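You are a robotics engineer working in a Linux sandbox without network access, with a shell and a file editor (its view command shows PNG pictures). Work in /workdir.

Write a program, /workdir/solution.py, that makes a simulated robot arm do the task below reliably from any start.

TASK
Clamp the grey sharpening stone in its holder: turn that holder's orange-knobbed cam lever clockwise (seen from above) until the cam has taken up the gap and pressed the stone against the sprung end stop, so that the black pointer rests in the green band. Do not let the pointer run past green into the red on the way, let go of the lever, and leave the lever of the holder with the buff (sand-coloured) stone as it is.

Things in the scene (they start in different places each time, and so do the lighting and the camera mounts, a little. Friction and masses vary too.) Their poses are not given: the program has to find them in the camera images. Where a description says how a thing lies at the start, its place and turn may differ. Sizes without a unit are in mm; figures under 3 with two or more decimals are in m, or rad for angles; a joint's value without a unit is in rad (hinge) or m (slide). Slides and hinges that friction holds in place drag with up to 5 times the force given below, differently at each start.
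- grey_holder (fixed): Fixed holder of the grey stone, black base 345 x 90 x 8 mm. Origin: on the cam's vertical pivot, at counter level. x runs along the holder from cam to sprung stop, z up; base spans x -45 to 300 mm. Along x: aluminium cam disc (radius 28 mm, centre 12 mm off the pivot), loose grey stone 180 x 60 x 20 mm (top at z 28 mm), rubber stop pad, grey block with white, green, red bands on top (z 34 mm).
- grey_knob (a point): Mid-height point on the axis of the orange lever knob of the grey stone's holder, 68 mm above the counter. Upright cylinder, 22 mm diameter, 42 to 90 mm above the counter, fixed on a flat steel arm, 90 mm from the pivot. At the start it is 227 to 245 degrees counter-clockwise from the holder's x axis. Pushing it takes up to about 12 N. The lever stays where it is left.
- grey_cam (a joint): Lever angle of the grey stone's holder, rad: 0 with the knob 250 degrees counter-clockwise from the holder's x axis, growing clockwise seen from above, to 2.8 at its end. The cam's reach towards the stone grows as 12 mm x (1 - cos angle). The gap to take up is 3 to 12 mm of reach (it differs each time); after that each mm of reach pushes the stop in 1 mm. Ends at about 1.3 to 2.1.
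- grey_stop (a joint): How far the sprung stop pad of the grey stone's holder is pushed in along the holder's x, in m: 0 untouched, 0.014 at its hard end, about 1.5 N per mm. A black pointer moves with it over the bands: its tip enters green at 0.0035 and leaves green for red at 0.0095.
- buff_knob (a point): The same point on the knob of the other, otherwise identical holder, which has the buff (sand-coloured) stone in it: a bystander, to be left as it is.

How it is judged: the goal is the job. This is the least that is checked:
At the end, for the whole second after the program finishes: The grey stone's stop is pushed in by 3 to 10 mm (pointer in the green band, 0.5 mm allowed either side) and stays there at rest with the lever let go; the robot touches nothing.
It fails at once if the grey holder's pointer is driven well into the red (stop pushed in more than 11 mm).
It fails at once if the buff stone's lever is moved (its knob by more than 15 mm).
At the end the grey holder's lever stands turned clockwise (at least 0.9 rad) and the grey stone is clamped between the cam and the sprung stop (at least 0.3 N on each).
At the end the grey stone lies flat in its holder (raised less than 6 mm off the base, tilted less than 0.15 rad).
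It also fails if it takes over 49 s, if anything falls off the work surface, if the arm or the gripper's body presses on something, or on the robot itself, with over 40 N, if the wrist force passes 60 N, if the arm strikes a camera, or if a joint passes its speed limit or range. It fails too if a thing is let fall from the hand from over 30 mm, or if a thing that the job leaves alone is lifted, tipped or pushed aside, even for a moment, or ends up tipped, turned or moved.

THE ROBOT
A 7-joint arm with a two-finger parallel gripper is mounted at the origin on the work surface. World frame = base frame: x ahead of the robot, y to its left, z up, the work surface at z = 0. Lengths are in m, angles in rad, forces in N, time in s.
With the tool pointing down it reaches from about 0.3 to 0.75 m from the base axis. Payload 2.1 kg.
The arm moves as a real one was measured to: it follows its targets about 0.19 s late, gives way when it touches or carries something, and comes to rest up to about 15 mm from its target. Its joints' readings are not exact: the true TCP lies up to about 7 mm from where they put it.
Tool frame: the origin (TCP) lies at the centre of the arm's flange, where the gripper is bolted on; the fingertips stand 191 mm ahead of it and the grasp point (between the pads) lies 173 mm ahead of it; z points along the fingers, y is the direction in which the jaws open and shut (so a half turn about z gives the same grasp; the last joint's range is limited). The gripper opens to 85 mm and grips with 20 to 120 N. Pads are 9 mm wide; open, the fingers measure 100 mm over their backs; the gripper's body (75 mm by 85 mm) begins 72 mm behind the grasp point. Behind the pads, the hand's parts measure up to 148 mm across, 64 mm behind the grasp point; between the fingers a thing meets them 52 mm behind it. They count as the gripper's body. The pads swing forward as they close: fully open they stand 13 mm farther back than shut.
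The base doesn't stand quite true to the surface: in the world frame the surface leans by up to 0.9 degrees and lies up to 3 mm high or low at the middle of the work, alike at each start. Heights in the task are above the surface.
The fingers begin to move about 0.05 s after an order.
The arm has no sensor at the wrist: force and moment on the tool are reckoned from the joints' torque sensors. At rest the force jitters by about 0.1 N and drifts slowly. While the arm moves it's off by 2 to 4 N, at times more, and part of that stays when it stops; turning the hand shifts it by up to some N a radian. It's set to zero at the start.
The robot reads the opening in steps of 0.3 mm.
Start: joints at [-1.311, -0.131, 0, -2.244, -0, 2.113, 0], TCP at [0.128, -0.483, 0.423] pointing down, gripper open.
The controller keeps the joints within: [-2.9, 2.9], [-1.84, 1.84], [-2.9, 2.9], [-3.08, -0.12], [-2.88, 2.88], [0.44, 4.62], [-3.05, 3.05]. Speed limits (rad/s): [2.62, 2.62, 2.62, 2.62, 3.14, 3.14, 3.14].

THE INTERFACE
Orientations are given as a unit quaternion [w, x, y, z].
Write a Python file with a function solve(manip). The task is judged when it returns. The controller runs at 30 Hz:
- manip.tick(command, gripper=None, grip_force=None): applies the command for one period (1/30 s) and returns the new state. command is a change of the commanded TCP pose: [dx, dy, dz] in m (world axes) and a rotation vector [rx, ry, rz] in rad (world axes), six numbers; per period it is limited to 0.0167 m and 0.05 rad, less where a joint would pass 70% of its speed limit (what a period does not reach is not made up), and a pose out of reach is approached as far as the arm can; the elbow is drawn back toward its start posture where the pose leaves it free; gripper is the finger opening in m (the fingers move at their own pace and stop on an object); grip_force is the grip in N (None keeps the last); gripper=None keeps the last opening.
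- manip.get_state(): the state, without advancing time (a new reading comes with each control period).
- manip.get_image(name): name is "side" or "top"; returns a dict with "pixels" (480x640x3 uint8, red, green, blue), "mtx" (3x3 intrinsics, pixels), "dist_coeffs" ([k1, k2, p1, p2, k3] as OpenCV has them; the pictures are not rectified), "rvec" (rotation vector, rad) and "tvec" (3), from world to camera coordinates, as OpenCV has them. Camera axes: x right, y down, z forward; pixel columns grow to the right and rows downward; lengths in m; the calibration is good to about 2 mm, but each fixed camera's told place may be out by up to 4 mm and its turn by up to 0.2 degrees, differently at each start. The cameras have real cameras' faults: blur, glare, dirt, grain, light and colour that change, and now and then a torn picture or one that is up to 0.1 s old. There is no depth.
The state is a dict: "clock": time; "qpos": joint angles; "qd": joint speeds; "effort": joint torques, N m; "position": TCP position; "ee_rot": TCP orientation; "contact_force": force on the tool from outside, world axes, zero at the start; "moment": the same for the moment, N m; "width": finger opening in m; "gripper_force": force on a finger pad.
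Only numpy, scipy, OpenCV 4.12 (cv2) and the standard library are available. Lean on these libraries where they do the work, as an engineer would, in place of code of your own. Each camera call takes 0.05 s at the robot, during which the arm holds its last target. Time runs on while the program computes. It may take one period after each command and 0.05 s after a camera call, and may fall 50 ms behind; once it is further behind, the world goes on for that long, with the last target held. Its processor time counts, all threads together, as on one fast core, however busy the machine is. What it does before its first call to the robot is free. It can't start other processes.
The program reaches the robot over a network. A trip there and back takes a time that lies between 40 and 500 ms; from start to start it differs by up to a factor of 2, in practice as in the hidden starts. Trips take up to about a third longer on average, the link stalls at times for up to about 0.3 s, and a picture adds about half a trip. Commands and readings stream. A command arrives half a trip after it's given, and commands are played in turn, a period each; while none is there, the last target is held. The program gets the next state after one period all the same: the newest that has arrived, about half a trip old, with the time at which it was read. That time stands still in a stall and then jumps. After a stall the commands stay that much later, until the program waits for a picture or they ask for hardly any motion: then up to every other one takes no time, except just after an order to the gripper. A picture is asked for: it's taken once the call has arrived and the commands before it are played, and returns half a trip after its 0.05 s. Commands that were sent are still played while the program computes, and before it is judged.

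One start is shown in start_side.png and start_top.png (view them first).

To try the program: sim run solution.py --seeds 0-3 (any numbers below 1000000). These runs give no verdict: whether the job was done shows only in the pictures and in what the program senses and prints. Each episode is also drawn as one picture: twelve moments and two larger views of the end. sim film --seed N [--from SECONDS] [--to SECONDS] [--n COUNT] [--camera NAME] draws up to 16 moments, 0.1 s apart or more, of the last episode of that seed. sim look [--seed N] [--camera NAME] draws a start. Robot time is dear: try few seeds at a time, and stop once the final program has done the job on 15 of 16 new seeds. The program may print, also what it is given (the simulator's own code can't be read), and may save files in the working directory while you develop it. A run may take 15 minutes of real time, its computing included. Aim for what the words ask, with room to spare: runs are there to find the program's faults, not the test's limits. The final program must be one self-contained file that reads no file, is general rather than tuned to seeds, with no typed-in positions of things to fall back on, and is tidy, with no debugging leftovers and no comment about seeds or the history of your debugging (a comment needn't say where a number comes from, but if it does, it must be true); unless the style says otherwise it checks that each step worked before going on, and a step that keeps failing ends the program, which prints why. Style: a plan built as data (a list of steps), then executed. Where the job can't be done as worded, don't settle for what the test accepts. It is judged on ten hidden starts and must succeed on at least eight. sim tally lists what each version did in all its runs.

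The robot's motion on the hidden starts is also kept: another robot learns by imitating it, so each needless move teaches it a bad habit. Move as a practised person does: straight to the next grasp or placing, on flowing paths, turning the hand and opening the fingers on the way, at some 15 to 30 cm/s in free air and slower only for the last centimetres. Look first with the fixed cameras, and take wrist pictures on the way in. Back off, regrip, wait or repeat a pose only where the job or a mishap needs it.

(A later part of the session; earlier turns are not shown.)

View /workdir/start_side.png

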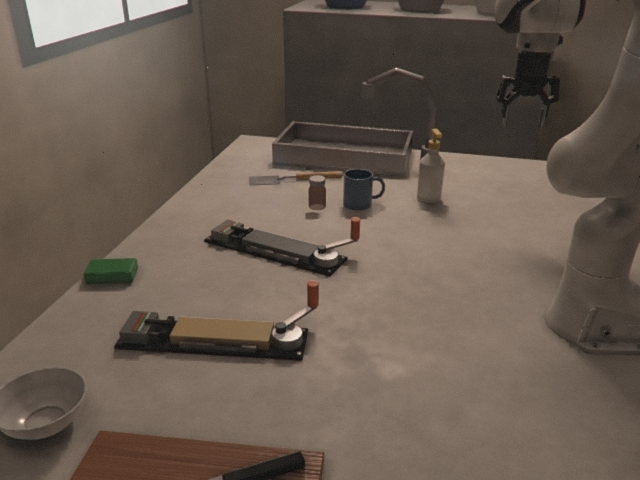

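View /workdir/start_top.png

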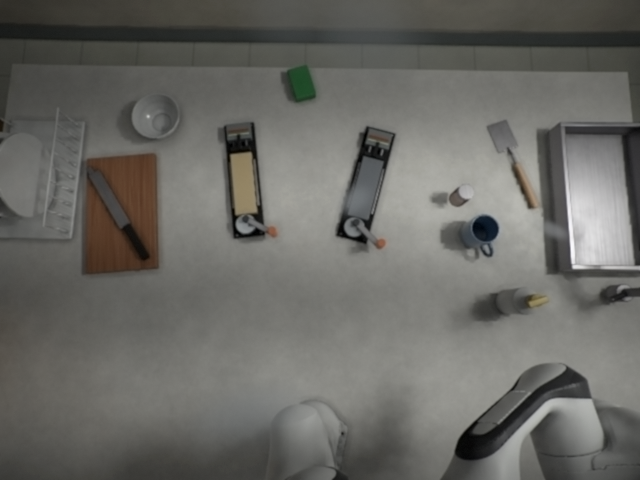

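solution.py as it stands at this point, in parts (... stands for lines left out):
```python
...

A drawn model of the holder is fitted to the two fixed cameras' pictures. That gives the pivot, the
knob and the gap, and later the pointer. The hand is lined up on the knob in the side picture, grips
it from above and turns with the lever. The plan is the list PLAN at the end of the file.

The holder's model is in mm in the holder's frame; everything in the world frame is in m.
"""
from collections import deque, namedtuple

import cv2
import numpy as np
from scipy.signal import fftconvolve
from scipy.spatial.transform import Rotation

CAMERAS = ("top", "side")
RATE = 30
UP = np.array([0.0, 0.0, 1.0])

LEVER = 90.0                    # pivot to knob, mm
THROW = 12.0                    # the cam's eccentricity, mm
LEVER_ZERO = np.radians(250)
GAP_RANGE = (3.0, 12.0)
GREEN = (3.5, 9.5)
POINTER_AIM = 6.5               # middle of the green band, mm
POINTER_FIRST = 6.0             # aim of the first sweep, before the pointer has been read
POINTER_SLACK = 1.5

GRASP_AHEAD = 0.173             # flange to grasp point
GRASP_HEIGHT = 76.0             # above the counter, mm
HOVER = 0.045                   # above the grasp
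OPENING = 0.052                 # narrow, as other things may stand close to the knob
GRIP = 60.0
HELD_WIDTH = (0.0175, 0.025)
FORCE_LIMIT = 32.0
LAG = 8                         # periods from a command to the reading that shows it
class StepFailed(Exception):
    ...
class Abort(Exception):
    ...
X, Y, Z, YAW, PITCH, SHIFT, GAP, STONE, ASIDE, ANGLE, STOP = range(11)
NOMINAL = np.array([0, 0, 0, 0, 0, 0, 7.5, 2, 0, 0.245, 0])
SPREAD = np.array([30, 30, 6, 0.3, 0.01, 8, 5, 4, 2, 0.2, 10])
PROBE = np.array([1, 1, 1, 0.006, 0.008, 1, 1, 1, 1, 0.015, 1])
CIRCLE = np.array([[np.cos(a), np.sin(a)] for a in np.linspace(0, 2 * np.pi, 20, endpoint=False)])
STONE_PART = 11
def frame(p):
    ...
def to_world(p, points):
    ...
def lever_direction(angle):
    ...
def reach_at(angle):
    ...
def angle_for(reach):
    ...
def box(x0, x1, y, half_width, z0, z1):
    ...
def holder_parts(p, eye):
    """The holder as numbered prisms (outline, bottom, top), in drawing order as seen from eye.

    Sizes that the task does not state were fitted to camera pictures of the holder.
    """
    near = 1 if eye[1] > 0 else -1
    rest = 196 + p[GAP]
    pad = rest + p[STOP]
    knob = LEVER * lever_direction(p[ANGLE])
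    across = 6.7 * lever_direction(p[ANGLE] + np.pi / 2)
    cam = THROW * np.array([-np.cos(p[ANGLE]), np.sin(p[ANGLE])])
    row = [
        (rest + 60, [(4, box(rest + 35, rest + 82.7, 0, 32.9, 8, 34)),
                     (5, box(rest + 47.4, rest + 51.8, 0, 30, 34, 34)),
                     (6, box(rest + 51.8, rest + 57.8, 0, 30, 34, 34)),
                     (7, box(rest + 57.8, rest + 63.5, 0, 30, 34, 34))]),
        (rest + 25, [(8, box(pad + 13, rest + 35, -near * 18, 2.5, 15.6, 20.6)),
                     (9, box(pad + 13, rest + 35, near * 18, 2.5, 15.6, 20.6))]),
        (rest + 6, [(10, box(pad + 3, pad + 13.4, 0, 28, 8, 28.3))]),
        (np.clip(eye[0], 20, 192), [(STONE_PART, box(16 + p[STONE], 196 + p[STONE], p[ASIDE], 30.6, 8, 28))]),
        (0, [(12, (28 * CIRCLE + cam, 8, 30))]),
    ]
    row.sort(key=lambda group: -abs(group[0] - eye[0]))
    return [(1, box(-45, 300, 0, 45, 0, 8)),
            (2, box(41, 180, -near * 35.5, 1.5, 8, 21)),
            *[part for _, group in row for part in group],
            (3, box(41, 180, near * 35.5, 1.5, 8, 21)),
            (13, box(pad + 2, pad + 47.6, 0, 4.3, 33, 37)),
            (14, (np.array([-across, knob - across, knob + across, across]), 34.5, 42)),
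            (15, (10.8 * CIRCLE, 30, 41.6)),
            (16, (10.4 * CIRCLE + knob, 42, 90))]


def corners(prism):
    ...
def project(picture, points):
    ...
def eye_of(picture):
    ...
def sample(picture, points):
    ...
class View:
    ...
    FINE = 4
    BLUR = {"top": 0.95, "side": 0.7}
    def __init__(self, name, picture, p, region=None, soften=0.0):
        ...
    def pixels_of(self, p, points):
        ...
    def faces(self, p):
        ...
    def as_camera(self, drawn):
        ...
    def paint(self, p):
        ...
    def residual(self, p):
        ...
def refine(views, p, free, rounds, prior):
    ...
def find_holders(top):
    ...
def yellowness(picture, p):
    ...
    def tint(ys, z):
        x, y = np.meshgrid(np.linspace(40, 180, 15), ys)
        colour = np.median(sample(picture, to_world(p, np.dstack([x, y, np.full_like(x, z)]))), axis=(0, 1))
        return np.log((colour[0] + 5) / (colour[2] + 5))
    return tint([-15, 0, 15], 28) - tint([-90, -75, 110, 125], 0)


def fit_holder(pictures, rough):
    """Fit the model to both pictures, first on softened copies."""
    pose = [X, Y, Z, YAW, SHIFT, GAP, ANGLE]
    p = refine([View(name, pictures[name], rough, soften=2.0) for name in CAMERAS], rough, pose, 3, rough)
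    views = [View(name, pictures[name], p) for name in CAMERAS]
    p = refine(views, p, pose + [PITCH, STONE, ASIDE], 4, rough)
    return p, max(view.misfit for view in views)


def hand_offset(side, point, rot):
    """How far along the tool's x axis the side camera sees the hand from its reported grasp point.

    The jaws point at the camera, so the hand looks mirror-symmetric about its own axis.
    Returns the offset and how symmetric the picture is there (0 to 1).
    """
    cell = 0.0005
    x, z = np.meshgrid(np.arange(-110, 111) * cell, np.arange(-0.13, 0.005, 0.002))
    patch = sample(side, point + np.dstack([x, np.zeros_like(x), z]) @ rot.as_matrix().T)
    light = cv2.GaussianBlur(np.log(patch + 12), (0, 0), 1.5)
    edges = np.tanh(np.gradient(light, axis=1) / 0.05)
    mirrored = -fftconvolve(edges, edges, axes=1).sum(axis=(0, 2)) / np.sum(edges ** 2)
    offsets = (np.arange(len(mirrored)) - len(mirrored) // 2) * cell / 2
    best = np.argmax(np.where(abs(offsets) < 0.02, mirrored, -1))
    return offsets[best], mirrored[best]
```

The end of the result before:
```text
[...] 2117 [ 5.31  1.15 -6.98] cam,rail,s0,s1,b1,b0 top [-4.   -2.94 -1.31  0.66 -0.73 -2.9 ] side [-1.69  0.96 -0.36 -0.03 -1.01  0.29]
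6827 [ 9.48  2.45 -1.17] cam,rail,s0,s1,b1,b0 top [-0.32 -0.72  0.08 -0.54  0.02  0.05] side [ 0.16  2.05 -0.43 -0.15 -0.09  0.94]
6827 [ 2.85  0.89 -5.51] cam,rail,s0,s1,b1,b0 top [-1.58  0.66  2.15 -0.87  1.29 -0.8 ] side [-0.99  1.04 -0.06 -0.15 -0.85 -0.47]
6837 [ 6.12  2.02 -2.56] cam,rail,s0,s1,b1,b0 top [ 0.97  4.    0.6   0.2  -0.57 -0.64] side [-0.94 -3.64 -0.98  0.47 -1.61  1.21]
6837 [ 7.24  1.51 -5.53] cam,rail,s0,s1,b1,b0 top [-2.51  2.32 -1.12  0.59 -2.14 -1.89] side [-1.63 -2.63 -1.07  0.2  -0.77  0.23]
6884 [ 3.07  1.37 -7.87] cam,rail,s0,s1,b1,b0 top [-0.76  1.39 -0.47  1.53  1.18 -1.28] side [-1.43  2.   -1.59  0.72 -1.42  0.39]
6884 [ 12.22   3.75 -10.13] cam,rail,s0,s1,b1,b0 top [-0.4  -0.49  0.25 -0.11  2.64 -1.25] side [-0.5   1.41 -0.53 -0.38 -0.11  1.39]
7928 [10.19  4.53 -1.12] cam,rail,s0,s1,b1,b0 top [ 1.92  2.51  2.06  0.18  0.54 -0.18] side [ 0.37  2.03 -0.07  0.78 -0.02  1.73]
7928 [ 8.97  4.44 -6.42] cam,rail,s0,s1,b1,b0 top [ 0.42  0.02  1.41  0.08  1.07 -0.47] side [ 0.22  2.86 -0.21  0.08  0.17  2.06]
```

```bash
cd /workdir; python3 - <<'E'
s=open('solution.py').read()
s=s.replace("box(-45, 300, 0, 45, 0, 8)","box(-44.3, 299.3, 0, 44.5, 0, 8)")
a=s.index("def fit_holder");b=s.index("def hand_offset")
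s=s[:a]+'''def scan(views, p, index, values):
    """The value of one parameter that matches the views best, searched over its whole range."""
    costs = np.zeros(len(values))
    for i, value in enumerate(values):
        trial = p.copy()
        trial[index] = value
        for view in views:
            view.paint(trial)
            costs[i] += np.log(view.cost)
    i = np.clip(costs.argmin(), 1, len(values) - 2)
    a, b, _ = np.polyfit(values[i - 1:i + 2], costs[i - 1:i + 2], 2)
    return np.clip(-b / (2 * a), values[i - 1], values[i + 1]) if a > 0 else values[costs.argmin()]


def fit_holder(pictures, rough):
    """Fit the model to both pictures, first on softened copies. Returns parameters and misfit."""
    pose = [X, Y, Z, YAW, SHIFT, STONE, ANGLE]
    p = refine([View(name, pictures[name], rough, soften=2.0) for name in CAMERAS], rough, pose + [GAP], 3, rough)
    views = [View(name, pictures[name], p) for name in CAMERAS]
    p = refine(views, p, pose + [PITCH, ASIDE], 2, rough)
    block = box(225, 290, 0, 30, 32, 36)
    p[GAP] = scan([View(name, pictures[name], p, block) for name in CAMERAS], p, GAP, np.arange(-1.0, 16))
    p = refine(views, p, pose + [PITCH, ASIDE, GAP], 2, rough)
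    return p, max(view.misfit for view in views)


def stop_readings(pictures, p):
    """Three readings of the stop's travel in mm: the pointer in each camera, and the stone's end."""
    rest = 196 + p[GAP]
    p = p.copy()
    end = View("side", pictures["side"], p, box(180, 225, 0, 28, 28, 28))
    for _ in range(2):
        p[STONE] = scan([end], p, STONE, np.arange(-3.0, 27, 1.5))
        p[STOP] = max(p[STONE] - p[GAP], 0)
    bands = box(rest + 38, rest + 66, 0, 22, 33, 37)
    tips = [scan([View(name, pictures[name], p, bands)], p, STOP, np.arange(-3.0, 15)) for name in CAMERAS]
    return np.array([*tips, p[STONE] - p[GAP]])


'''+s[b:]+'''

# ---------------------------------------------------------------------------------------- motion

def ease(u):
    u = np.clip(u, 0, 1)
    return u * u * (3 - 2 * u)


def progress(distance, speed, ramp):
    """Fractions of a move, one to a period: smooth ramps of `ramp` seconds about a steady speed."""
    duration = max(distance / speed + ramp, 2 * ramp)
    t = np.arange(0.5, duration * RATE) / RATE
    travelled = np.cumsum(ease(t / ramp) * ease((duration - t) / ramp))
    return travelled / travelled[-1]


def wrap(angle):
    return (angle + np.pi) % (2 * np.pi) - np.pi


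class Arm:
    """Steers the grasp point with the tool pointing down, and keeps the latest readings."""

    def __init__(self, manip):
        self.manip = manip
        self.read(manip.get_state())
        self.sent_flange, self.sent_rot = np.array(self.state["position"]), self.rot
        self.goal, self.goal_yaw = self.point, self.yaw
        self.recent = deque([self.goal] * LAG, maxlen=LAG)
        self.bias = np.zeros(3)         # added to the goal, as the arm stops short of its target
        self.fresh = True

    def read(self, state):
        self.state = state
        self.rot = Rotation.from_quat(state["ee_rot"], scalar_first=True)
        self.point = state["position"] + self.rot.apply(GRASP_AHEAD * UP)
        self.across = self.rot.apply([1, 0, 0])
        self.yaw = np.arctan2(self.across[1], self.across[0])
        self.width = state["width"]

    def look(self, names=CAMERAS):
        pictures = {name: self.manip.get_image(name) for name in names}
        self.read(self.manip.get_state())
        return pictures

    def send(self, goal, yaw, opening=None, guarded=True):
        flange = goal + self.bias + GRASP_AHEAD * UP
        rot = Rotation.from_euler("xz", [np.pi, yaw])
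        command = np.r_[flange - self.sent_flange, (rot * self.sent_rot.inv()).as_rotvec()]
        clock = self.state["clock"]
        self.read(self.manip.tick(command, opening, GRIP))
        self.fresh = self.state["clock"] > clock
        self.sent_flange, self.sent_rot, self.goal, self.goal_yaw = flange, rot, goal, yaw
        self.recent.append(goal)
        force = np.linalg.norm(self.state["contact_force"])
        if guarded and force > FORCE_LIMIT:
            raise Abort(f"the hand meets a force of {force:.0f} N")

    def track(self, goal, yaw, opening=None):
        """Send a goal in free air, working off the level error whenever the hand moves slowly sideways."""
        sideways = np.linalg.norm((goal - self.recent[0])[:2])
        if self.fresh and sideways < 0.015:
            error = np.clip((self.recent[0] - self.point)[:2], -0.006, 0.006)
            self.bias[:2] = np.clip(self.bias[:2] + 0.09 * error, -0.02, 0.02)
        self.send(goal, yaw, opening)

    def wait_for(self, condition, seconds, opening=None, step=None):
        """Keep the goal until the condition holds; returns whether it did."""
        for _ in range(round(seconds * RATE)):
            if condition():
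                return True
            (step or self.send)(self.goal, self.goal_yaw, opening)
        return condition()


# --------------------------------------------------------------------------------------- the job

class Job:
    """The steps of the plan and what they have found out so far."""

    def __init__(self, manip):
        self.arm = Arm(manip)
        self.holder = None              # fitted parameters of the grey stone's holder
        self.tips_at_rest = None        # the pointer's readings before the stop is touched
        self.jaw_yaw = None
        self.offset = np.zeros(3)       # from the cameras' coordinates to the arm's
        self.lead = 0.0                 # how far the target runs ahead of the knob to push it, m
        self.grip_yaw = None
        self.at_knob = False

    def knob(self, angle=None):
        """Where the arm's grasp point belongs with the lever at this angle (by default as found)."""
        angle = self.holder[ANGLE] if angle is None else angle
        return to_world(self.holder, [*LEVER * lever_direction(angle), GRASP_HEIGHT]) + self.offset

    def lever_angle(self):
        """The lever's angle, from the place of the hand that holds it."""
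        rot, origin = frame(self.holder)
        x, y, _ = (self.arm.point - self.offset - origin) @ rot
        return wrap(LEVER_ZERO - np.arctan2(y, x))

    def read_pointer(self):
        """The stop's travel in mm: the median of three readings, two of which must agree."""
        for _ in range(3):
            readings = stop_readings(self.arm.look(), self.holder) - [*self.tips_at_rest, STONE_AT_TOUCH]
            readings = np.sort(np.maximum(readings, 0))
            if np.diff(readings).min() < 1.5 and np.ptp(readings) < 5:
                return readings[1]
        raise Abort(f"the readings of the pointer disagree: {readings.round(1)} mm")

    def locate(self):
        pictures = self.arm.look()
        candidates = find_holders(pictures["top"])
        tints = [np.mean([yellowness(pictures[name], p) for name in CAMERAS]) for p in candidates]
        if not min(tints) < 0.15 < max(tints):
            raise StepFailed("cannot tell a grey stone from a buff one")
        p, misfit = fit_holder(pictures, candidates[np.argmin(tints)])
        if misfit > 0.55 or abs(p[SHIFT]) > 20 or not -0.05 < p[ANGLE] < 0.55:
            raise StepFailed("the holder's model does not match the pictures")
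        self.holder = p
        self.tips_at_rest = stop_readings(pictures, p)[:2]
        if abs(self.tips_at_rest).max() > 2.5:
            raise StepFailed("the pointer is not seen at the start of its scale")
        self.offset = np.array([p[SHIFT] / 2000, 0, 0])
        # With the jaws along the side camera's line of sight, closing centres the hand in that
        # direction and the camera sees the other one.
        sight = eye_of(pictures["side"]) - self.knob()
        self.jaw_yaw = wrap(2 * np.arctan2(sight[1], sight[0]) - np.pi) / 2

    def reach(self):
        """One curve that stays high over the things on the counter and comes down above the knob."""
        arm = self.arm
        start, yaw, end = arm.goal, arm.goal_yaw, self.knob() + HOVER * UP
        corner = np.r_[end[:2], start[2]]
        curve = BPoly(np.array([start, (start + corner) / 2, corner, end])[:, None], [0, 1])
        u = np.linspace(0, 1, 200)
        length = np.r_[0, np.cumsum(np.linalg.norm(np.diff(curve(u), axis=0), axis=1))]
        for done in progress(length[-1], 0.3, 0.55):
            arm.track(curve(np.interp(done * length[-1], length, u)),
                      yaw + ease(done / 0.95) * (self.jaw_yaw - yaw), OPENING)
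        if not arm.wait_for(lambda: np.linalg.norm(arm.point - end) < 0.012, 2.0, step=arm.track):
            raise StepFailed("the hand did not arrive above the knob")

    def line_up(self):
        arm = self.arm
        shift, symmetry = hand_offset(arm.look(["side"])["side"], arm.point, arm.rot)
        if symmetry < 0.25 or abs(shift) > 0.018:
            raise StepFailed("the hand is not seen in the side picture")
        self.offset = -shift * np.r_[arm.across[:2], 0]

    def lower(self):
        arm = self.arm
        start, end = arm.goal, self.knob()
        free_force = arm.state["contact_force"][2]
        self.at_knob = True
        for done in progress(HOVER, 0.1, 0.3):
            share = np.array([1 - (1 - done) ** 3] * 2 + [done])
            arm.track(start + share * (end - start), self.jaw_yaw)
            if arm.state["contact_force"][2] - free_force > 10:
                raise StepFailed("a finger came down on something")

        def off_by(across):
            return abs((arm.point - end) @ arm.across) < across and abs(arm.point[2] - end[2]) < 0.01
        if not arm.wait_for(lambda: off_by(0.0015), 1.2, step=arm.track) and not off_by(0.004):
            raise StepFailed("the fingers are not astride the knob")

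    def grip(self):
        arm = self.arm
        arm.wait_for(lambda: arm.width < HELD_WIDTH[1] and arm.state["gripper_force"] > GRIP / 2, 1.5, opening=0.0)
        if not HELD_WIDTH[0] < arm.width < HELD_WIDTH[1]:
            raise StepFailed(f"the fingers closed to {1000 * arm.width:.0f} mm, not on the knob")
        self.offset[:2] += (arm.point - self.knob())[:2]
        arm.bias += arm.goal - self.knob()
        arm.goal = self.knob()
        self.grip_yaw = arm.goal_yaw

    def turn_to(self, target):
        """Carry the knob round to a lever angle, the hand turning with it.

        The arm gives way under the lever's friction but the hand's turn does not. So the target is led
        along the arc until the knob keeps step with the hand's turn, whatever the link's delay.
        """
        arm = self.arm
        zero_yaw = self.grip_yaw + self.holder[ANGLE]
        start = zero_yaw - arm.goal_yaw
        path = start + progress(abs(target - start), 1.1, 0.4) * (target - start)
        direction = np.sign(target - start)
        preload = 0.006 * direction - self.lead if self.lead * direction <= 0 else 0.0
        for i in range(len(path) + 2 * RATE):
            angle = path[min(i, len(path) - 1)]
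            behind = wrap(zero_yaw - arm.yaw - self.lever_angle())
            if i >= len(path) and direction * (target - self.lever_angle()) < 0.04:
                return
            if i >= len(path) + LAG and abs(wrap(arm.yaw - arm.goal_yaw)) < 0.06:
                behind = target - self.lever_angle()
            self.lead += (i < 10) * preload / 10 + arm.fresh * 0.07 * behind * LEVER / 1000
            self.lead = np.clip(self.lead, -0.05, 0.05)
            arm.bias[:2] *= 0.93
            tangent = frame(self.holder)[0] @ [*lever_direction(angle + np.pi / 2), 0]
            arm.send(self.knob(angle) + self.lead * tangent, zero_yaw - angle)
            if arm.width < 0.012:
                raise Abort("the knob slipped out of the fingers")
        if abs(target - self.lever_angle()) > 0.15:
            raise StepFailed("the lever does not follow the hand")

    def sweep(self):
        self.turn_to(angle_for(np.clip(self.holder[GAP], *GAP_RANGE) + POINTER_FIRST))

    def set_pointer(self):
        """Read the pointer, and turn on by what is missing until it is well inside the green."""
        for _ in range(4):
            travel = self.read_pointer()
            if POINTER_GOOD[0] < travel < POINTER_GOOD[1]:
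                return
            reach = reach_at(self.lever_angle()) + POINTER_AIM - travel
            if reach > GAP_RANGE[1] + GREEN[1]:
                break
            self.turn_to(angle_for(reach))
        raise StepFailed(f"the pointer does not follow the lever (last read at {travel:.1f} mm)")

    def let_go(self):
        """Take the push off the knob, open the fingers and rise clear of it."""
        arm = self.arm
        start, rest, yaw = arm.goal, np.r_[arm.point[:2], arm.goal[2]], arm.goal_yaw
        for i in range(1, 9):
            arm.send(start + ease(i / 8) * (rest - start), yaw, OPENING if i > 4 else None, guarded=False)
        self.lead = 0.0
        for _ in range(2 * RATE):
            if arm.width > 0.032:
                break
            arm.send(rest, yaw, OPENING, guarded=False)
        else:
            raise StepFailed("the fingers did not open")
        end = np.r_[rest[:2], self.knob()[2] + HOVER + 0.015]
        for done in progress(end[2] - rest[2], 0.18, 0.3):
            arm.send(rest + done * (end - rest), yaw, guarded=False)
        self.at_knob = False
        if not arm.wait_for(lambda: arm.point[2] > end[2] - 0.015, 1.5):
            raise StepFailed("the hand did not rise clear of the knob")

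    def confirm(self):
        travel = self.read_pointer()
        if not GREEN[0] < travel < GREEN[1]:
            raise StepFailed(f"the pointer rests at {travel:.1f} mm, outside the green")
        print(f"Done: the pointer rests at {travel:.1f} mm (green is {GREEN[0]} to {GREEN[1]} mm).")


# After a failure a step with tries left runs `recover`, and the plan goes on from the step `resume`.
Step = namedtuple("Step", "name action tries recover resume", defaults=(1, None, None))

PLAN = [
    Step("find the grey stone's holder", Job.locate, tries=4),
    Step("reach above the knob", Job.reach),
    Step("line up the hand", Job.line_up, tries=3),
    Step("lower the fingers round the knob", Job.lower, tries=3, recover=Job.let_go, resume="line up the hand"),
    Step("grip the knob", Job.grip, tries=3, recover=Job.let_go, resume="line up the hand"),
    Step("turn the lever", Job.sweep),
    Step("set the pointer in the green", Job.set_pointer),
    Step("let go", Job.let_go, tries=2),
    Step("confirm the pointer", Job.confirm, tries=2),
]


def run(plan, job):
    names = [step.name for step in plan]
    failures = dict.fromkeys(names, 0)
    index = 0
    while index < len(plan):
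        step = plan[index]
        try:
            step.action(job)
            index += 1
        except (StepFailed, Abort) as problem:
            failures[step.name] += 1
            if isinstance(problem, Abort) or failures[step.name] == step.tries:
                raise Abort(f"could not {step.name}: {problem}") from problem
            print(f"Trying again to {step.name}: {problem}")
            if step.recover:
                step.recover(job)
            index = names.index(step.resume or step.name)


def solve(manip):
    job = Job(manip)
    try:
        run(PLAN, job)
    except (StepFailed, Abort) as problem:
        print(f"Stopped: {problem}")
        if job.at_knob:
            with suppress(StepFailed, Abort):
                job.let_go()
'''
s=s.replace("from collections import deque, namedtuple\n","from collections import deque, namedtuple\nfrom contextlib import suppress\n").replace("from scipy.signal","from scipy.interpolate import BPoly\nfrom scipy.signal")
s=s.replace("POINTER_SLACK = 1.5\n","POINTER_GOOD = (5.0, 8.2)       # readings that need no further turn\nSTONE_AT_TOUCH = 0.5            # the stone's reading as it meets the pad, mm\n").replace("GRASP_HEIGHT = 76.0","GRASP_HEIGHT = 78.0")
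open('solution.py','w').write(s)
E
cat > rec_tail.py <<'E'

import pickle
_solve=solve;_LOG=[];_PICS=[];_PH=[''];_J=[];_N=[]
class _M:
    def __init__(s,m):s.m=m
    def get_state(s):return s.m.get_state()
    def tick(s,*a):
        st=s.m.tick(*a);j=_J[0];_LOG.append(dict(st,ph=_PH[0],cmd=np.array(a[0]),lead=j.lead,bias=j.arm.bias.copy(),goal=j.arm.goal.copy(),ang=j.lever_angle()));return st
    def get_image(s,n):
        p=s.m.get_image(n);_PICS.append((_PH[0],n,len(_LOG),p));return p
def _w(st):
    def f(j):
        _J[:]=[j];_PH[0]=st.name;st.action(j);_N.append('%s %.1f'%(st.action.__name__,j.arm.state['clock']))
        if st.action is Job.lower:_N.append('err %s'%np.round((j.arm.point-j.knob())*1e3,1))
        if st.action is Job.grip:_N.append('w %.1f off %s'%(j.arm.width*1e3,np.round(j.offset*1e3,1)))
    return st._replace(action=f)
PLAN=[_w(s) for s in PLAN]
_sr=stop_readings;_ho=hand_offset
def stop_readings(a,p):
    r=_sr(a,p);j=_J[0]
    print(' read',np.round(r if j.tips_at_rest is None else r-[*j.tips_at_rest,STONE_AT_TOUCH],1),'pred %.1f lead %.0f w %.1f'%(reach_at(j.lever_angle())-p[GAP],j.lead*1e3,j.arm.width*1e3) if j.grip_yaw is not None else 'gap %.1f xy %.0f %.0f'%(p[GAP],p[0],p[1]));return r
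def hand_offset(*a):
    r=_ho(*a);_N.append('hand %.1f q %.2f'%(r[0]*1e3,r[1]));return r
def solve(m):
    _solve(_M(m));print(' | '.join(_N));j=_J[0]
    import time
    pickle.dump(dict(log=_LOG,pics=_PICS,p=j.holder),open('/workdir/data/run%d_%d.pkl'%(time.time()%1e6,j.holder[0]*10),'wb'))
E
cat solution.py rec_tail.py > dev.py; sim run dev.py --seeds 1-4
```

```text
seed 1: ran (11.12 s, 1.08 s of it while the program computed)
  peaks (forces smoothed over 0.04 s; joint_speed as a share of its limit): {'wrist_N': 8.26, 'joint_speed': 0.38}
  printed:
     read [-0.1  0.3 -3.3] gap 4.3 xy 627 -293
     read [2.5 2.6 3.9] pred 5.6 lead 11 w 19.7
     read [7.2 5.6 7.1] pred 9.1 lead 8 w 19.7
     read [7.3 5.7 7.1] pred 9.0 lead 0 w 52.0
    Done: the pointer rests at 7.1 mm (green is 3.5 to 9.5 mm).
    locate 0.2 | reach 3.5 | hand -4.8 q 0.71 | line_up 3.6 | lower 4.4 | err [-0.5 -1.3  9.1] | grip 4.8 | w 20.3 off [ 6.3 -8.6  0. ] | sweep 6.6 | set_pointer 8.2 | let_go 9.4 | confirm 9.7
seed 2: ran (11.54 s, 1.11 s of it while the program computed)
  peaks (forces smoothed over 0.04 s; joint_speed as a share of its limit): {'wrist_N': 13.48, 'joint_speed': 0.43}
  printed:
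     read [-0.5  0.9 -5.7] gap 8.7 xy 510 176
     read [6.4 4.3 5.9] pred 5.6 lead 18 w 20.0
     read [6.4 4.3 5.9] pred 6.3 lead 0 w 52.0
    Done: the pointer rests at 5.9 mm (green is 3.5 to 9.5 mm).
    locate 0.2 | reach 4.2 | hand 0.0 q 0.60 | line_up 4.3 | lower 5.2 | err [1.5 0.3 1.6] | grip 5.6 | w 20.3 off [ 1.3  2.7 -0. ] | sweep 8.2 | set_pointer 8.5 | let_go 9.7 | confirm 10.1
seed 3: ran (9.5 s, 1.07 s of it while the program computed)
  peaks (forces smoothed over 0.04 s; joint_speed as a share of its limit): {'wrist_N': 16.39, 'joint_speed': 0.43}
  printed:
     read [-0.4 -0.4 -5.7] gap 8.9 xy 459 -161
     read [5.8 5.6 6.5] pred 5.7 lead 13 w 19.7
     read [6.9 5.5 6.5] pred 5.3 lead 0 w 52.0
    Done: the pointer rests at 6.5 mm (green is 3.5 to 9.5 mm).
    locate 0.2 | reach 3.1 | hand -4.2 q 0.50 | line_up 3.2 | lower 4.0 | err [ 1.  -1.4  9.4] | grip 4.4 | w 19.7 off [4.9 2.2 0. ] | sweep 6.3 | set_pointer 6.6 | let_go 7.8 | confirm 8.1
seed 4: ran (11.99 s, 1.12 s of it while the program computed)
  peaks (forces smoothed over 0.04 s; joint_speed as a share of its limit): {'wrist_N': 17.99, 'joint_speed': 0.41}
  printed:
     read [-0.1  0.1 -8.2] gap 11.9 xy 591 131
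     read [7.1 6.4 6.9] pred 5.7 lead 26 w 20.0
     read [7.2 6.1 6.8] pred 6.4 lead 0 w 52.0
    Done: the pointer rests at 6.8 mm (green is 3.5 to 9.5 mm).
    locate 0.2 | reach 4.2 | hand -4.5 q 0.54 | line_up 4.5 | lower 5.4 | err [-1.3  0.   1.6] | grip 5.8 | w 20.0 off [6.7 4.2 0. ] | sweep 8.9 | set_pointer 9.2 | let_go 10.3 | confirm 10.6
seed 1 drawn, picture: /workdir/pics/film_15_1.png
seed 2 drawn, picture: /workdir/pics/film_15_2.png
seed 3 drawn, picture: /workdir/pics/film_15_3.png
seed 4 drawn, picture: /workdir/pics/film_15_4.png
4 run
```

```bash
cd /workdir; cat > b.py <<'E'
import pickle,glob,sys,numpy as np,cv2
from solution import *
fs=sorted(glob.glob('data/run*.pkl'))[-int(sys.argv[1]):];T=[]
for f in fs:
    e=pickle.load(open(f,'rb'));p=e['p'];o=[]
    for n in('side','top'):
        im=[q[3] for q in e['pics'] if q[1]==n][-1];u,v=project(im,to_world(p,[[245+p[GAP],0,34]])+[p[SHIFT]/1e3*(n=='top'),0,0])[0].astype(int)
        c=im['pixels'][v-10:v+10,u-15:u+15].astype(np.float32);c=np.clip(c/np.percentile(c,95,axis=(0,1)),0,1)**.8*255
        o.append(np.clip(cv2.resize(c,None,fx=12,fy=12,interpolation=cv2.INTER_CUBIC),0,255).astype(np.uint8))
    cv2.putText(o[0],'x%.0f'%p[0],(3,20),0,.7,(0,0,255),2);T.append(np.vstack(o))
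while len(T)%4:T.append(T[0]*0)
cv2.imwrite('z1.png',np.vstack([np.hstack(T[i:i+4]) for i in range(0,len(T),4)])[...,::-1])
if len(sys.argv)>2:
    np.set_printoptions(suppress=True,linewidth=200,precision=1)
    for k in sys.argv[2:]:
        L=pickle.load(open(fs[int(k)],'rb'))['log'];P=np.array([s['position']+Rotation.from_quat(s['ee_rot'],scalar_first=True).apply([0,0,.173]) for s in L])
        for i in range(4,len(L),4):
            s=L[i];print(s['ph'][:8],'%.2f'%s['clock'],P[i]*1e3,'v %.0f'%(np.linalg.norm(P[i]-P[i-4])/max(s['clock']-L[i-4]['clock'],.01)*1e3),'b',s['bias']*1e3,'lead %.0f ang %.2f'%(s['lead']*1e3,s['ang']),'F',s['contact_force'],'w %.1f'%(s['width']*1e3))
E
python3 b.py 4 0 3
```

View /workdir/z1.png

View /workdir/pics/film_15_4.png

```text
reach ab 1.26 [ 128.9 -483.6  250.4] v 0 b [0. 0. 0.] lead 0 ang 0.61 F [-0.2 -0.  -0.2] w 75.6
reach ab 1.39 [ 129.5 -483.4  250.4] v 4 b [-0. -0.  0.] lead 0 ang 0.61 F [ 0.1 -0.1  0.2] w 55.9
reach ab 1.52 [ 134.4 -481.9  250.3] v 38 b [-0. -0.  0.] lead 0 ang 0.61 F [-1.2 -2.4 -0.7] w 52.0
reach ab 1.66 [ 149.3 -473.9  248.5] v 128 b [-0. -0.  0.] lead 0 ang 0.60 F [-1.7 -0.5 -1.6] w 52.0
reach ab 1.79 [ 176.  -455.5  246.7] v 244 b [-0. -0.  0.] lead 0 ang 0.59 F [-0.7 -2.3 -1.7] w 52.0
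reach ab 1.93 [ 209.9 -428.9  246.2] v 323 b [-0. -0.  0.] lead 0 ang 0.57 F [-0.1 -0.9 -1.2] w 52.0
reach ab 2.06 [ 242.6 -399.4  246.1] v 330 b [-0. -0.  0.] lead 0 ang 0.56 F [ 0.2  1.2 -1.8] w 52.0
reach ab 2.19 [ 271.7 -370.2  244.8] v 310 b [-0. -0.  0.] lead 0 ang 0.55 F [-0.7  0.3 -2.9] w 52.0
reach ab 2.33 [ 299.7 -342.2  241.6] v 297 b [-0. -0.  0.] lead 0 ang 0.54 F [-0.7 -0.4 -1.7] w 52.0
reach ab 2.46 [ 327.4 -315.3  236.1] v 293 b [-0. -0.  0.] lead 0 ang 0.53 F [-0.8 -0.1 -1.1] w 52.0
reach ab 2.59 [ 354.2 -288.9  227.4] v 290 b [-0. -0.  0.] lead 0 ang 0.51 F [-1.6  0.2 -1.5] w 52.0
reach ab 2.73 [ 380.1 -264.6  211.3] v 292 b [-0. -0.  0.] lead 0 ang 0.49 F [-0.3 -1.  -0.5] w 52.0
reach ab 2.86 [ 400.9 -245.   185.5] v 289 b [-0. -0.  0.] lead 0 ang 0.44 F [-0.8  0.2 -0.3] w 52.0
reach ab 2.99 [ 410.7 -234.5  155.4] v 250 b [-0.3 -1.   0. ] lead 0 ang 0.41 F [-0.3 -0.4 -1. ] w 52.0
reach ab 3.12 [ 412.3 -232.4  132.3] v 175 b [-0.7 -2.8  0. ] lead 0 ang 0.41 F [-1.4 -1.  -2.1] w 52.0
lower th 3.38 [ 410.2 -236.3  120.9] v 49 b [-0.4 -3.7  0. ] lead 0 ang 0.44 F [-2.2 -1.  -1.8] w 52.0
lower th 3.50 [ 410.3 -237.   121.2] v 6 b [ 0.1 -4.   0. ] lead 0 ang 0.43 F [-1.8 -1.3 -1.6] w 52.0
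lower th 3.64 [ 411.8 -237.5  120.5] v 12 b [ 0.5 -4.   0. ] lead 0 ang 0.42 F [-2.9 -0.9 -1.5] w 52.0
lower th 3.77 [ 414.3 -238.1  114.7] v 51 b [ 0.6 -3.8  0. ] lead 0 ang 0.39 F [-1.3  0.6 -0.9] w 52.0
lower th 3.91 [ 416.4 -238.5  101.7] v 93 b [ 0.5 -3.4  0. ] lead 0 ang 0.37 F [-1.2  0.4 -1. ] w 52.0
lower th 4.04 [ 416.7 -238.4   88.2] v 101 b [ 0.1 -2.9  0. ] lead 0 ang 0.36 F [-1.9 -1.4 -1.9] w 52.0
grip the 4.17 [ 416.1 -237.8   79.9] v 62 b [ 0.1 -2.9  0. ] lead 0 ang 0.37 F [-1.  -0.2 -1.4] w 47.3
grip the 4.31 [ 415.9 -237.4   78.2] v 13 b [ 0.1 -2.9  0. ] lead 0 ang 0.37 F [-1.7  1.6  1.1] w 27.2
turn the 4.44 [ 416.2 -235.1   78.7] v 18 b [-0.5 -4.1  0. ] lead 1 ang 0.38 F [-4.9  1.3  3.7] w 19.7
turn the 4.57 [ 416.2 -235.1   78.7] v 0 b [-0.3 -3.1  0. ] lead 3 ang 0.38 F [-4.9  1.6  3.7] w 19.7
turn the 4.71 [ 416.1 -234.9   78.7] v 1 b [-0.3 -2.3  0. ] lead 6 ang 0.38 F [-3.4  0.4  2. ] w 19.7
turn the 4.84 [ 415.4 -234.3   78.6] v 8 b [-0.2 -1.7  0. ] lead 6 ang 0.38 F [-1.7 -1.   4.2] w 19.7
turn the 4.97 [ 408.9 -229.4   78.5] v 61 b [-0.1 -1.3  0. ] lead 7 ang 0.45 F [-3.2 -1.9  1.8] w 19.7
turn the 5.11 [ 399.8 -220.8   78.5] v 94 b [-0.1 -1.   0. ] lead 8 ang 0.58 F [-1.9 -4.7  1.9] w 19.7
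turn the 5.23 [ 391.8 -211.    78.5] v 101 b [-0.1 -0.7  0. ] lead 9 ang 0.73 F [-2.2 -4.3  1. ] w 19.7
turn the 5.38 [ 384.5 -198.7   78.5] v 101 b [-0.1 -0.5  0. ] lead 10 ang 0.89 F [-2.5 -6.2  0.5] w 19.7
turn the 5.51 [ 379.5 -186.1   78.4] v 102 b [-0.  -0.4  0. ] lead 11 ang 1.04 F [-4.1 -5.8  1.1] w 19.7
turn the 5.64 [ 376.3 -172.6   78.4] v 104 b [-0.  -0.3  0. ] lead 12 ang 1.19 F [-5.  -7.2  1. ] w 19.7
turn the 5.77 [ 375.3 -159.6   78.3] v 104 b [-0.  -0.2  0. ] lead 12 ang 1.35 F [-5.5 -8.2 -0.8] w 19.7
turn the 5.91 [ 376.2 -145.4   78.2] v 100 b [-0.  -0.2  0. ] lead 13 ang 1.50 F [-9.4 -6.7  0.2] w 19.7
turn the 6.04 [ 378.5 -134.1   78. ] v 87 b [-0.  -0.1  0. ] lead 13 ang 1.64 F [-8.8 -5.9  1.5] w 19.7
turn the 6.17 [ 380.5 -127.5   78. ] v 52 b [-0.  -0.1  0. ] lead 13 ang 1.73 F [-8.  -6.1  1.5] w 19.7
turn the 6.31 [ 381.4 -125.1   78. ] v 19 b [-0.  -0.1  0. ] lead 13 ang 1.77 F [-7.1 -7.1  1.3] w 19.7
let go 6.77 [ 381.8 -124.1   78. ] v 2 b [-0.  -0.1  0. ] lead 13 ang 1.78 F [-7.2 -6.3  1.3] w 19.7
let go 6.90 [ 381.7 -124.2   78. ] v 1 b [-0.  -0.1  0. ] lead 13 ang 1.78 F [-5.5 -2.8  0.2] w 20.3
let go 7.03 [ 381.6 -123.7   77.8] v 4 b [-0.  -0.1  0. ] lead 0 ang 1.79 F [-0.5 -0.7  0.1] w 39.5
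let go 7.17 [ 381.2 -125.3   77.9] v 12 b [-0.  -0.1  0. ] lead 0 ang 1.78 F [-0.2 -1.4 -0.8] w 52.0
let go 7.30 [ 380.9 -126.3   78. ] v 8 b [-0.  -0.1  0. ] lead 0 ang 1.76 F [-0.3 -1.1 -1.7] w 52.0
let go 7.43 [ 383.1 -127.2   82.8] v 40 b [-0.  -0.1  0. ] lead 0 ang 1.76 F [-1.  -1.1 -3.2] w 52.0
let go 7.57 [ 385.4 -128.    96.5] v 104 b [-0.  -0.1  0. ] lead 0 ang 1.76 F [ 0.9 -1.7 -1.9] w 52.0
let go 7.70 [ 386.6 -128.6  114.2] v 134 b [-0.  -0.1  0. ] lead 0 ang 1.76 F [ 0.1 -0.7 -1.1] w 52.0
reach ab 1.24 [ 128.9 -483.6  250.4] v 0 b [-0. -0.  0.] lead 0 ang 0.95 F [-0.2  0.3 -0.2] w 78.1
reach ab 1.38 [ 129.3 -483.4  250.4] v 3 b [-0. -0.  0.] lead 0 ang 0.95 F [-0.7  0.1  0.6] w 58.4
reach ab 1.47 [ 131.6 -482.9  250.4] v 25 b [-0. -0.  0.] lead 0 ang 0.95 F [-0.9  0.1 -0. ] w 52.0
reach ab 1.64 [ 149.1 -477.7  250.4] v 105 b [-0. -0.  0.] lead 0 ang 0.95 F [-1.2  1.   0.7] w 52.0
reach ab 1.77 [ 176.1 -469.5  250.6] v 212 b [-0. -0.  0.] lead 0 ang 0.95 F [-1.1  0.9 -0.6] w 52.0
reach ab 1.91 [ 213.2 -459.1  251.2] v 289 b [-0. -0.  0.] lead 0 ang 0.94 F [0.4 0.3 1. ] w 52.0
reach ab 2.04 [ 254.4 -447.5  251.4] v 320 b [-0. -0.  0.] lead 0 ang 0.93 F [-0.4  1.8  0. ] w 52.0
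reach ab 2.17 [ 294.3 -436.5  250.7] v 311 b [-0. -0.  0.] lead 0 ang 0.92 F [ 1.3  2.1 -1.1] w 52.0
reach ab 2.31 [ 333.  -426.3  249.3] v 300 b [-0. -0.  0.] lead 0 ang 0.90 F [ 1.   2.  -0.2] w 52.0
reach ab 2.44 [ 371.7 -416.3  246.9] v 300 b [-0. -0.  0.] lead 0 ang 0.88 F [ 1.6  3.6 -0.1] w 52.0
reach ab 2.57 [ 407.5 -407.5  243.3] v 296 b [-0. -0.  0.] lead 0 ang 0.85 F [ 2.2  2.8 -0.4] w 52.0
reach ab 2.71 [ 448.  -397.7  237.2] v 297 b [-0. -0.  0.] lead 0 ang 0.81 F [1.4 5.  0.5] w 52.0
reach ab 2.83 [ 482.8 -388.9  229.2] v 295 b [-0. -0.  0.] lead 0 ang 0.75 F [0.7 5.2 0.5] w 52.0
reach ab 2.97 [ 518.4 -379.8  216.6] v 291 b [-0. -0.  0.] lead 0 ang 0.68 F [1.  5.1 1.2] w 52.0
reach ab 3.11 [ 551.2 -370.4  195.6] v 283 b [-0. -0.  0.] lead 0 ang 0.56 F [2.3 4.9 0.1] w 52.0
reach ab 3.24 [ 571.4 -362.4  167.9] v 264 b [ 1.1 -1.1  0. ] lead 0 ang 0.46 F [ 2.4  6.3 -1.4] w 52.0
reach ab 3.38 [ 580.8 -361.1  140.2] v 220 b [ 3.2 -3.2  0. ] lead 0 ang 0.37 F [ 2.   6.1 -0.7] w 52.0
lower th 3.66 [ 585.  -370.8  121.4] v 76 b [ 4.5 -5.2  0. ] lead 0 ang 0.31 F [ 1.   5.5 -1.1] w 52.0
lower th 3.80 [ 587.7 -374.1  125. ] v 39 b [ 4.6 -5.5  0. ] lead 0 ang 0.26 F [ 0.9  7.1 -1.4] w 52.0
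lower th 3.93 [ 588.7 -375.3  126.2] v 15 b [ 3.8 -5.   0. ] lead 0 ang 0.24 F [1.1 6.4 0.4] w 52.0
lower th 4.07 [ 587.9 -375.   122.7] v 27 b [ 3.1 -4.2  0. ] lead 0 ang 0.24 F [ 0.8  6.7 -0.1] w 52.0
lower th 4.20 [ 588.5 -374.3  112.9] v 73 b [ 3.4 -3.5  0. ] lead 0 ang 0.25 F [1.  4.4 0.4] w 52.0
lower th 4.33 [ 589.9 -374.    98.9] v 106 b [ 3.9 -2.9  0. ] lead 0 ang 0.23 F [0.1 5.5 0. ] w 52.0
grip the 4.47 [ 590.5 -373.5   85.8] v 98 b [ 4.  -2.5  0. ] lead 0 ang 0.23 F [ 0.8  4.5 -0.8] w 52.0
grip the 4.60 [ 590.6 -372.8   79.4] v 48 b [ 4.  -2.5  0. ] lead 0 ang 0.23 F [ 1.   5.3 -0.4] w 44.8
grip the 4.73 [ 592.  -379.8   80.5] v 54 b [ 4.  -2.5  0. ] lead 0 ang 0.20 F [ 4.6 -0.6 -4. ] w 25.0
turn the 4.87 [ 592.4 -381.6   80.9] v 14 b [2.  5.5 0. ] lead 2 ang 0.23 F [0.5 4.  4.6] w 19.7
turn the 5.00 [ 592.4 -381.6   80.9] v 0 b [1.5 4.2 0. ] lead 5 ang 0.23 F [0.1 3.9 3.7] w 19.7
turn the 5.13 [ 592.3 -381.6   80.8] v 1 b [1.1 3.1 0. ] lead 7 ang 0.23 F [3.3 3.9 2.8] w 19.7
turn the 5.27 [ 590.9 -380.7   80.8] v 13 b [0.8 2.3 0. ] lead 7 ang 0.23 F [2.5 4.1 3. ] w 19.7
turn the 5.40 [ 583.3 -375.6   80.7] v 69 b [0.6 1.7 0. ] lead 8 ang 0.32 F [2.3 1.4 4. ] w 19.7
turn the 5.53 [ 574.  -367.6   80.6] v 92 b [0.5 1.3 0. ] lead 9 ang 0.45 F [2.5 1.9 2.3] w 19.7
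turn the 5.67 [ 565.2 -357.6   80.5] v 100 b [0.3 1.  0. ] lead 10 ang 0.60 F [ 1.4 -0.7  2.1] w 19.7
turn the 5.79 [ 558.1 -346.8   80.3] v 103 b [0.3 0.7 0. ] lead 10 ang 0.74 F [ 0.7 -1.4  2.4] w 19.7
turn the 5.93 [ 551.9 -333.5   80.2] v 104 b [0.2 0.5 0. ] lead 11 ang 0.90 F [-0.5 -1.6  2.1] w 19.7
turn the 6.07 [ 548.2 -320.2   80.1] v 103 b [0.1 0.4 0. ] lead 11 ang 1.07 F [-0.  -2.6  2. ] w 19.7
turn the 6.20 [ 546.4 -307.7   79.9] v 94 b [0.1 0.3 0. ] lead 11 ang 1.22 F [-3.5 -2.7  1.5] w 19.7
turn the 6.33 [ 546.2 -299.5   79.9] v 62 b [0.1 0.2 0. ] lead 11 ang 1.33 F [-2.4 -3.5  0.8] w 19.7
turn the 6.47 [ 546.3 -296.4   79.8] v 23 b [0.1 0.2 0. ] lead 10 ang 1.38 F [-0.8 -3.1  0.6] w 19.7
set the  6.97 [ 546.3 -295.8   79.8] v 1 b [0.  0.1 0. ] lead 10 ang 1.39 F [ 0.7 -1.7  1.2] w 19.7
set the  7.11 [ 546.3 -295.8   79.8] v 0 b [0.  0.1 0. ] lead 10 ang 1.39 F [ 0.8 -1.6  1.2] w 19.7
set the  7.23 [ 546.3 -295.6   79.8] v 2 b [0.  0.1 0. ] lead 10 ang 1.39 F [ 0.3 -1.7  1.5] w 19.7
set the  7.38 [ 546.5 -293.2   79.8] v 17 b [0.  0.1 0. ] lead 10 ang 1.41 F [-1.4 -2.9  3.2] w 19.7
set the  7.51 [ 547.3 -287.3   79.8] v 45 b [0. 0. 0.] lead 10 ang 1.46 F [-3.6 -2.6  2.9] w 19.7
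set the  7.64 [ 548.8 -279.6   79.7] v 59 b [0. 0. 0.] lead 9 ang 1.55 F [-2.7 -3.8  2.4] w 19.7
set the  7.77 [ 550.3 -273.9   79.6] v 47 b [0. 0. 0.] lead 9 ang 1.63 F [-3.9 -3.1  3.3] w 19.7
set the  7.90 [ 551.2 -271.1   79.6] v 22 b [0. 0. 0.] lead 8 ang 1.67 F [-4.  -3.1  1.6] w 19.7
let go 8.42 [ 551.4 -270.5   79.6] v 1 b [0. 0. 0.] lead 8 ang 1.68 F [-3.1 -2.5  2.7] w 19.7
let go 8.55 [ 551.4 -270.5   79.6] v 0 b [0. 0. 0.] lead 8 ang 1.68 F [-3.1 -2.4  2.7] w 19.7
let go 8.68 [ 551.2 -270.2   79.3] v 4 b [0. 0. 0.] lead 0 ang 1.68 F [0.5 0.3 0.6] w 36.7
let go 8.81 [ 551.1 -270.5   79.3] v 3 b [0. 0. 0.] lead 0 ang 1.68 F [0.4 1.1 0.6] w 52.0
let go 8.95 [ 550.8 -271.1   79.3] v 4 b [0. 0. 0.] lead 0 ang 1.67 F [-0.1  1.   0.3] w 52.0
let go 9.08 [ 551.6 -272.    81.9] v 22 b [0. 0. 0.] lead 0 ang 1.67 F [ 1.4  0.  -1. ] w 52.0
let go 9.22 [ 555.3 -273.6   95.1] v 103 b [0. 0. 0.] lead 0 ang 1.66 F [ 0.2  1.4 -0.7] w 52.0
let go 9.34 [ 557.3 -273.8  115.6] v 165 b [0. 0. 0.] lead 0 ang 1.67 F [0.5 0.7 0.7] w 52.0
```

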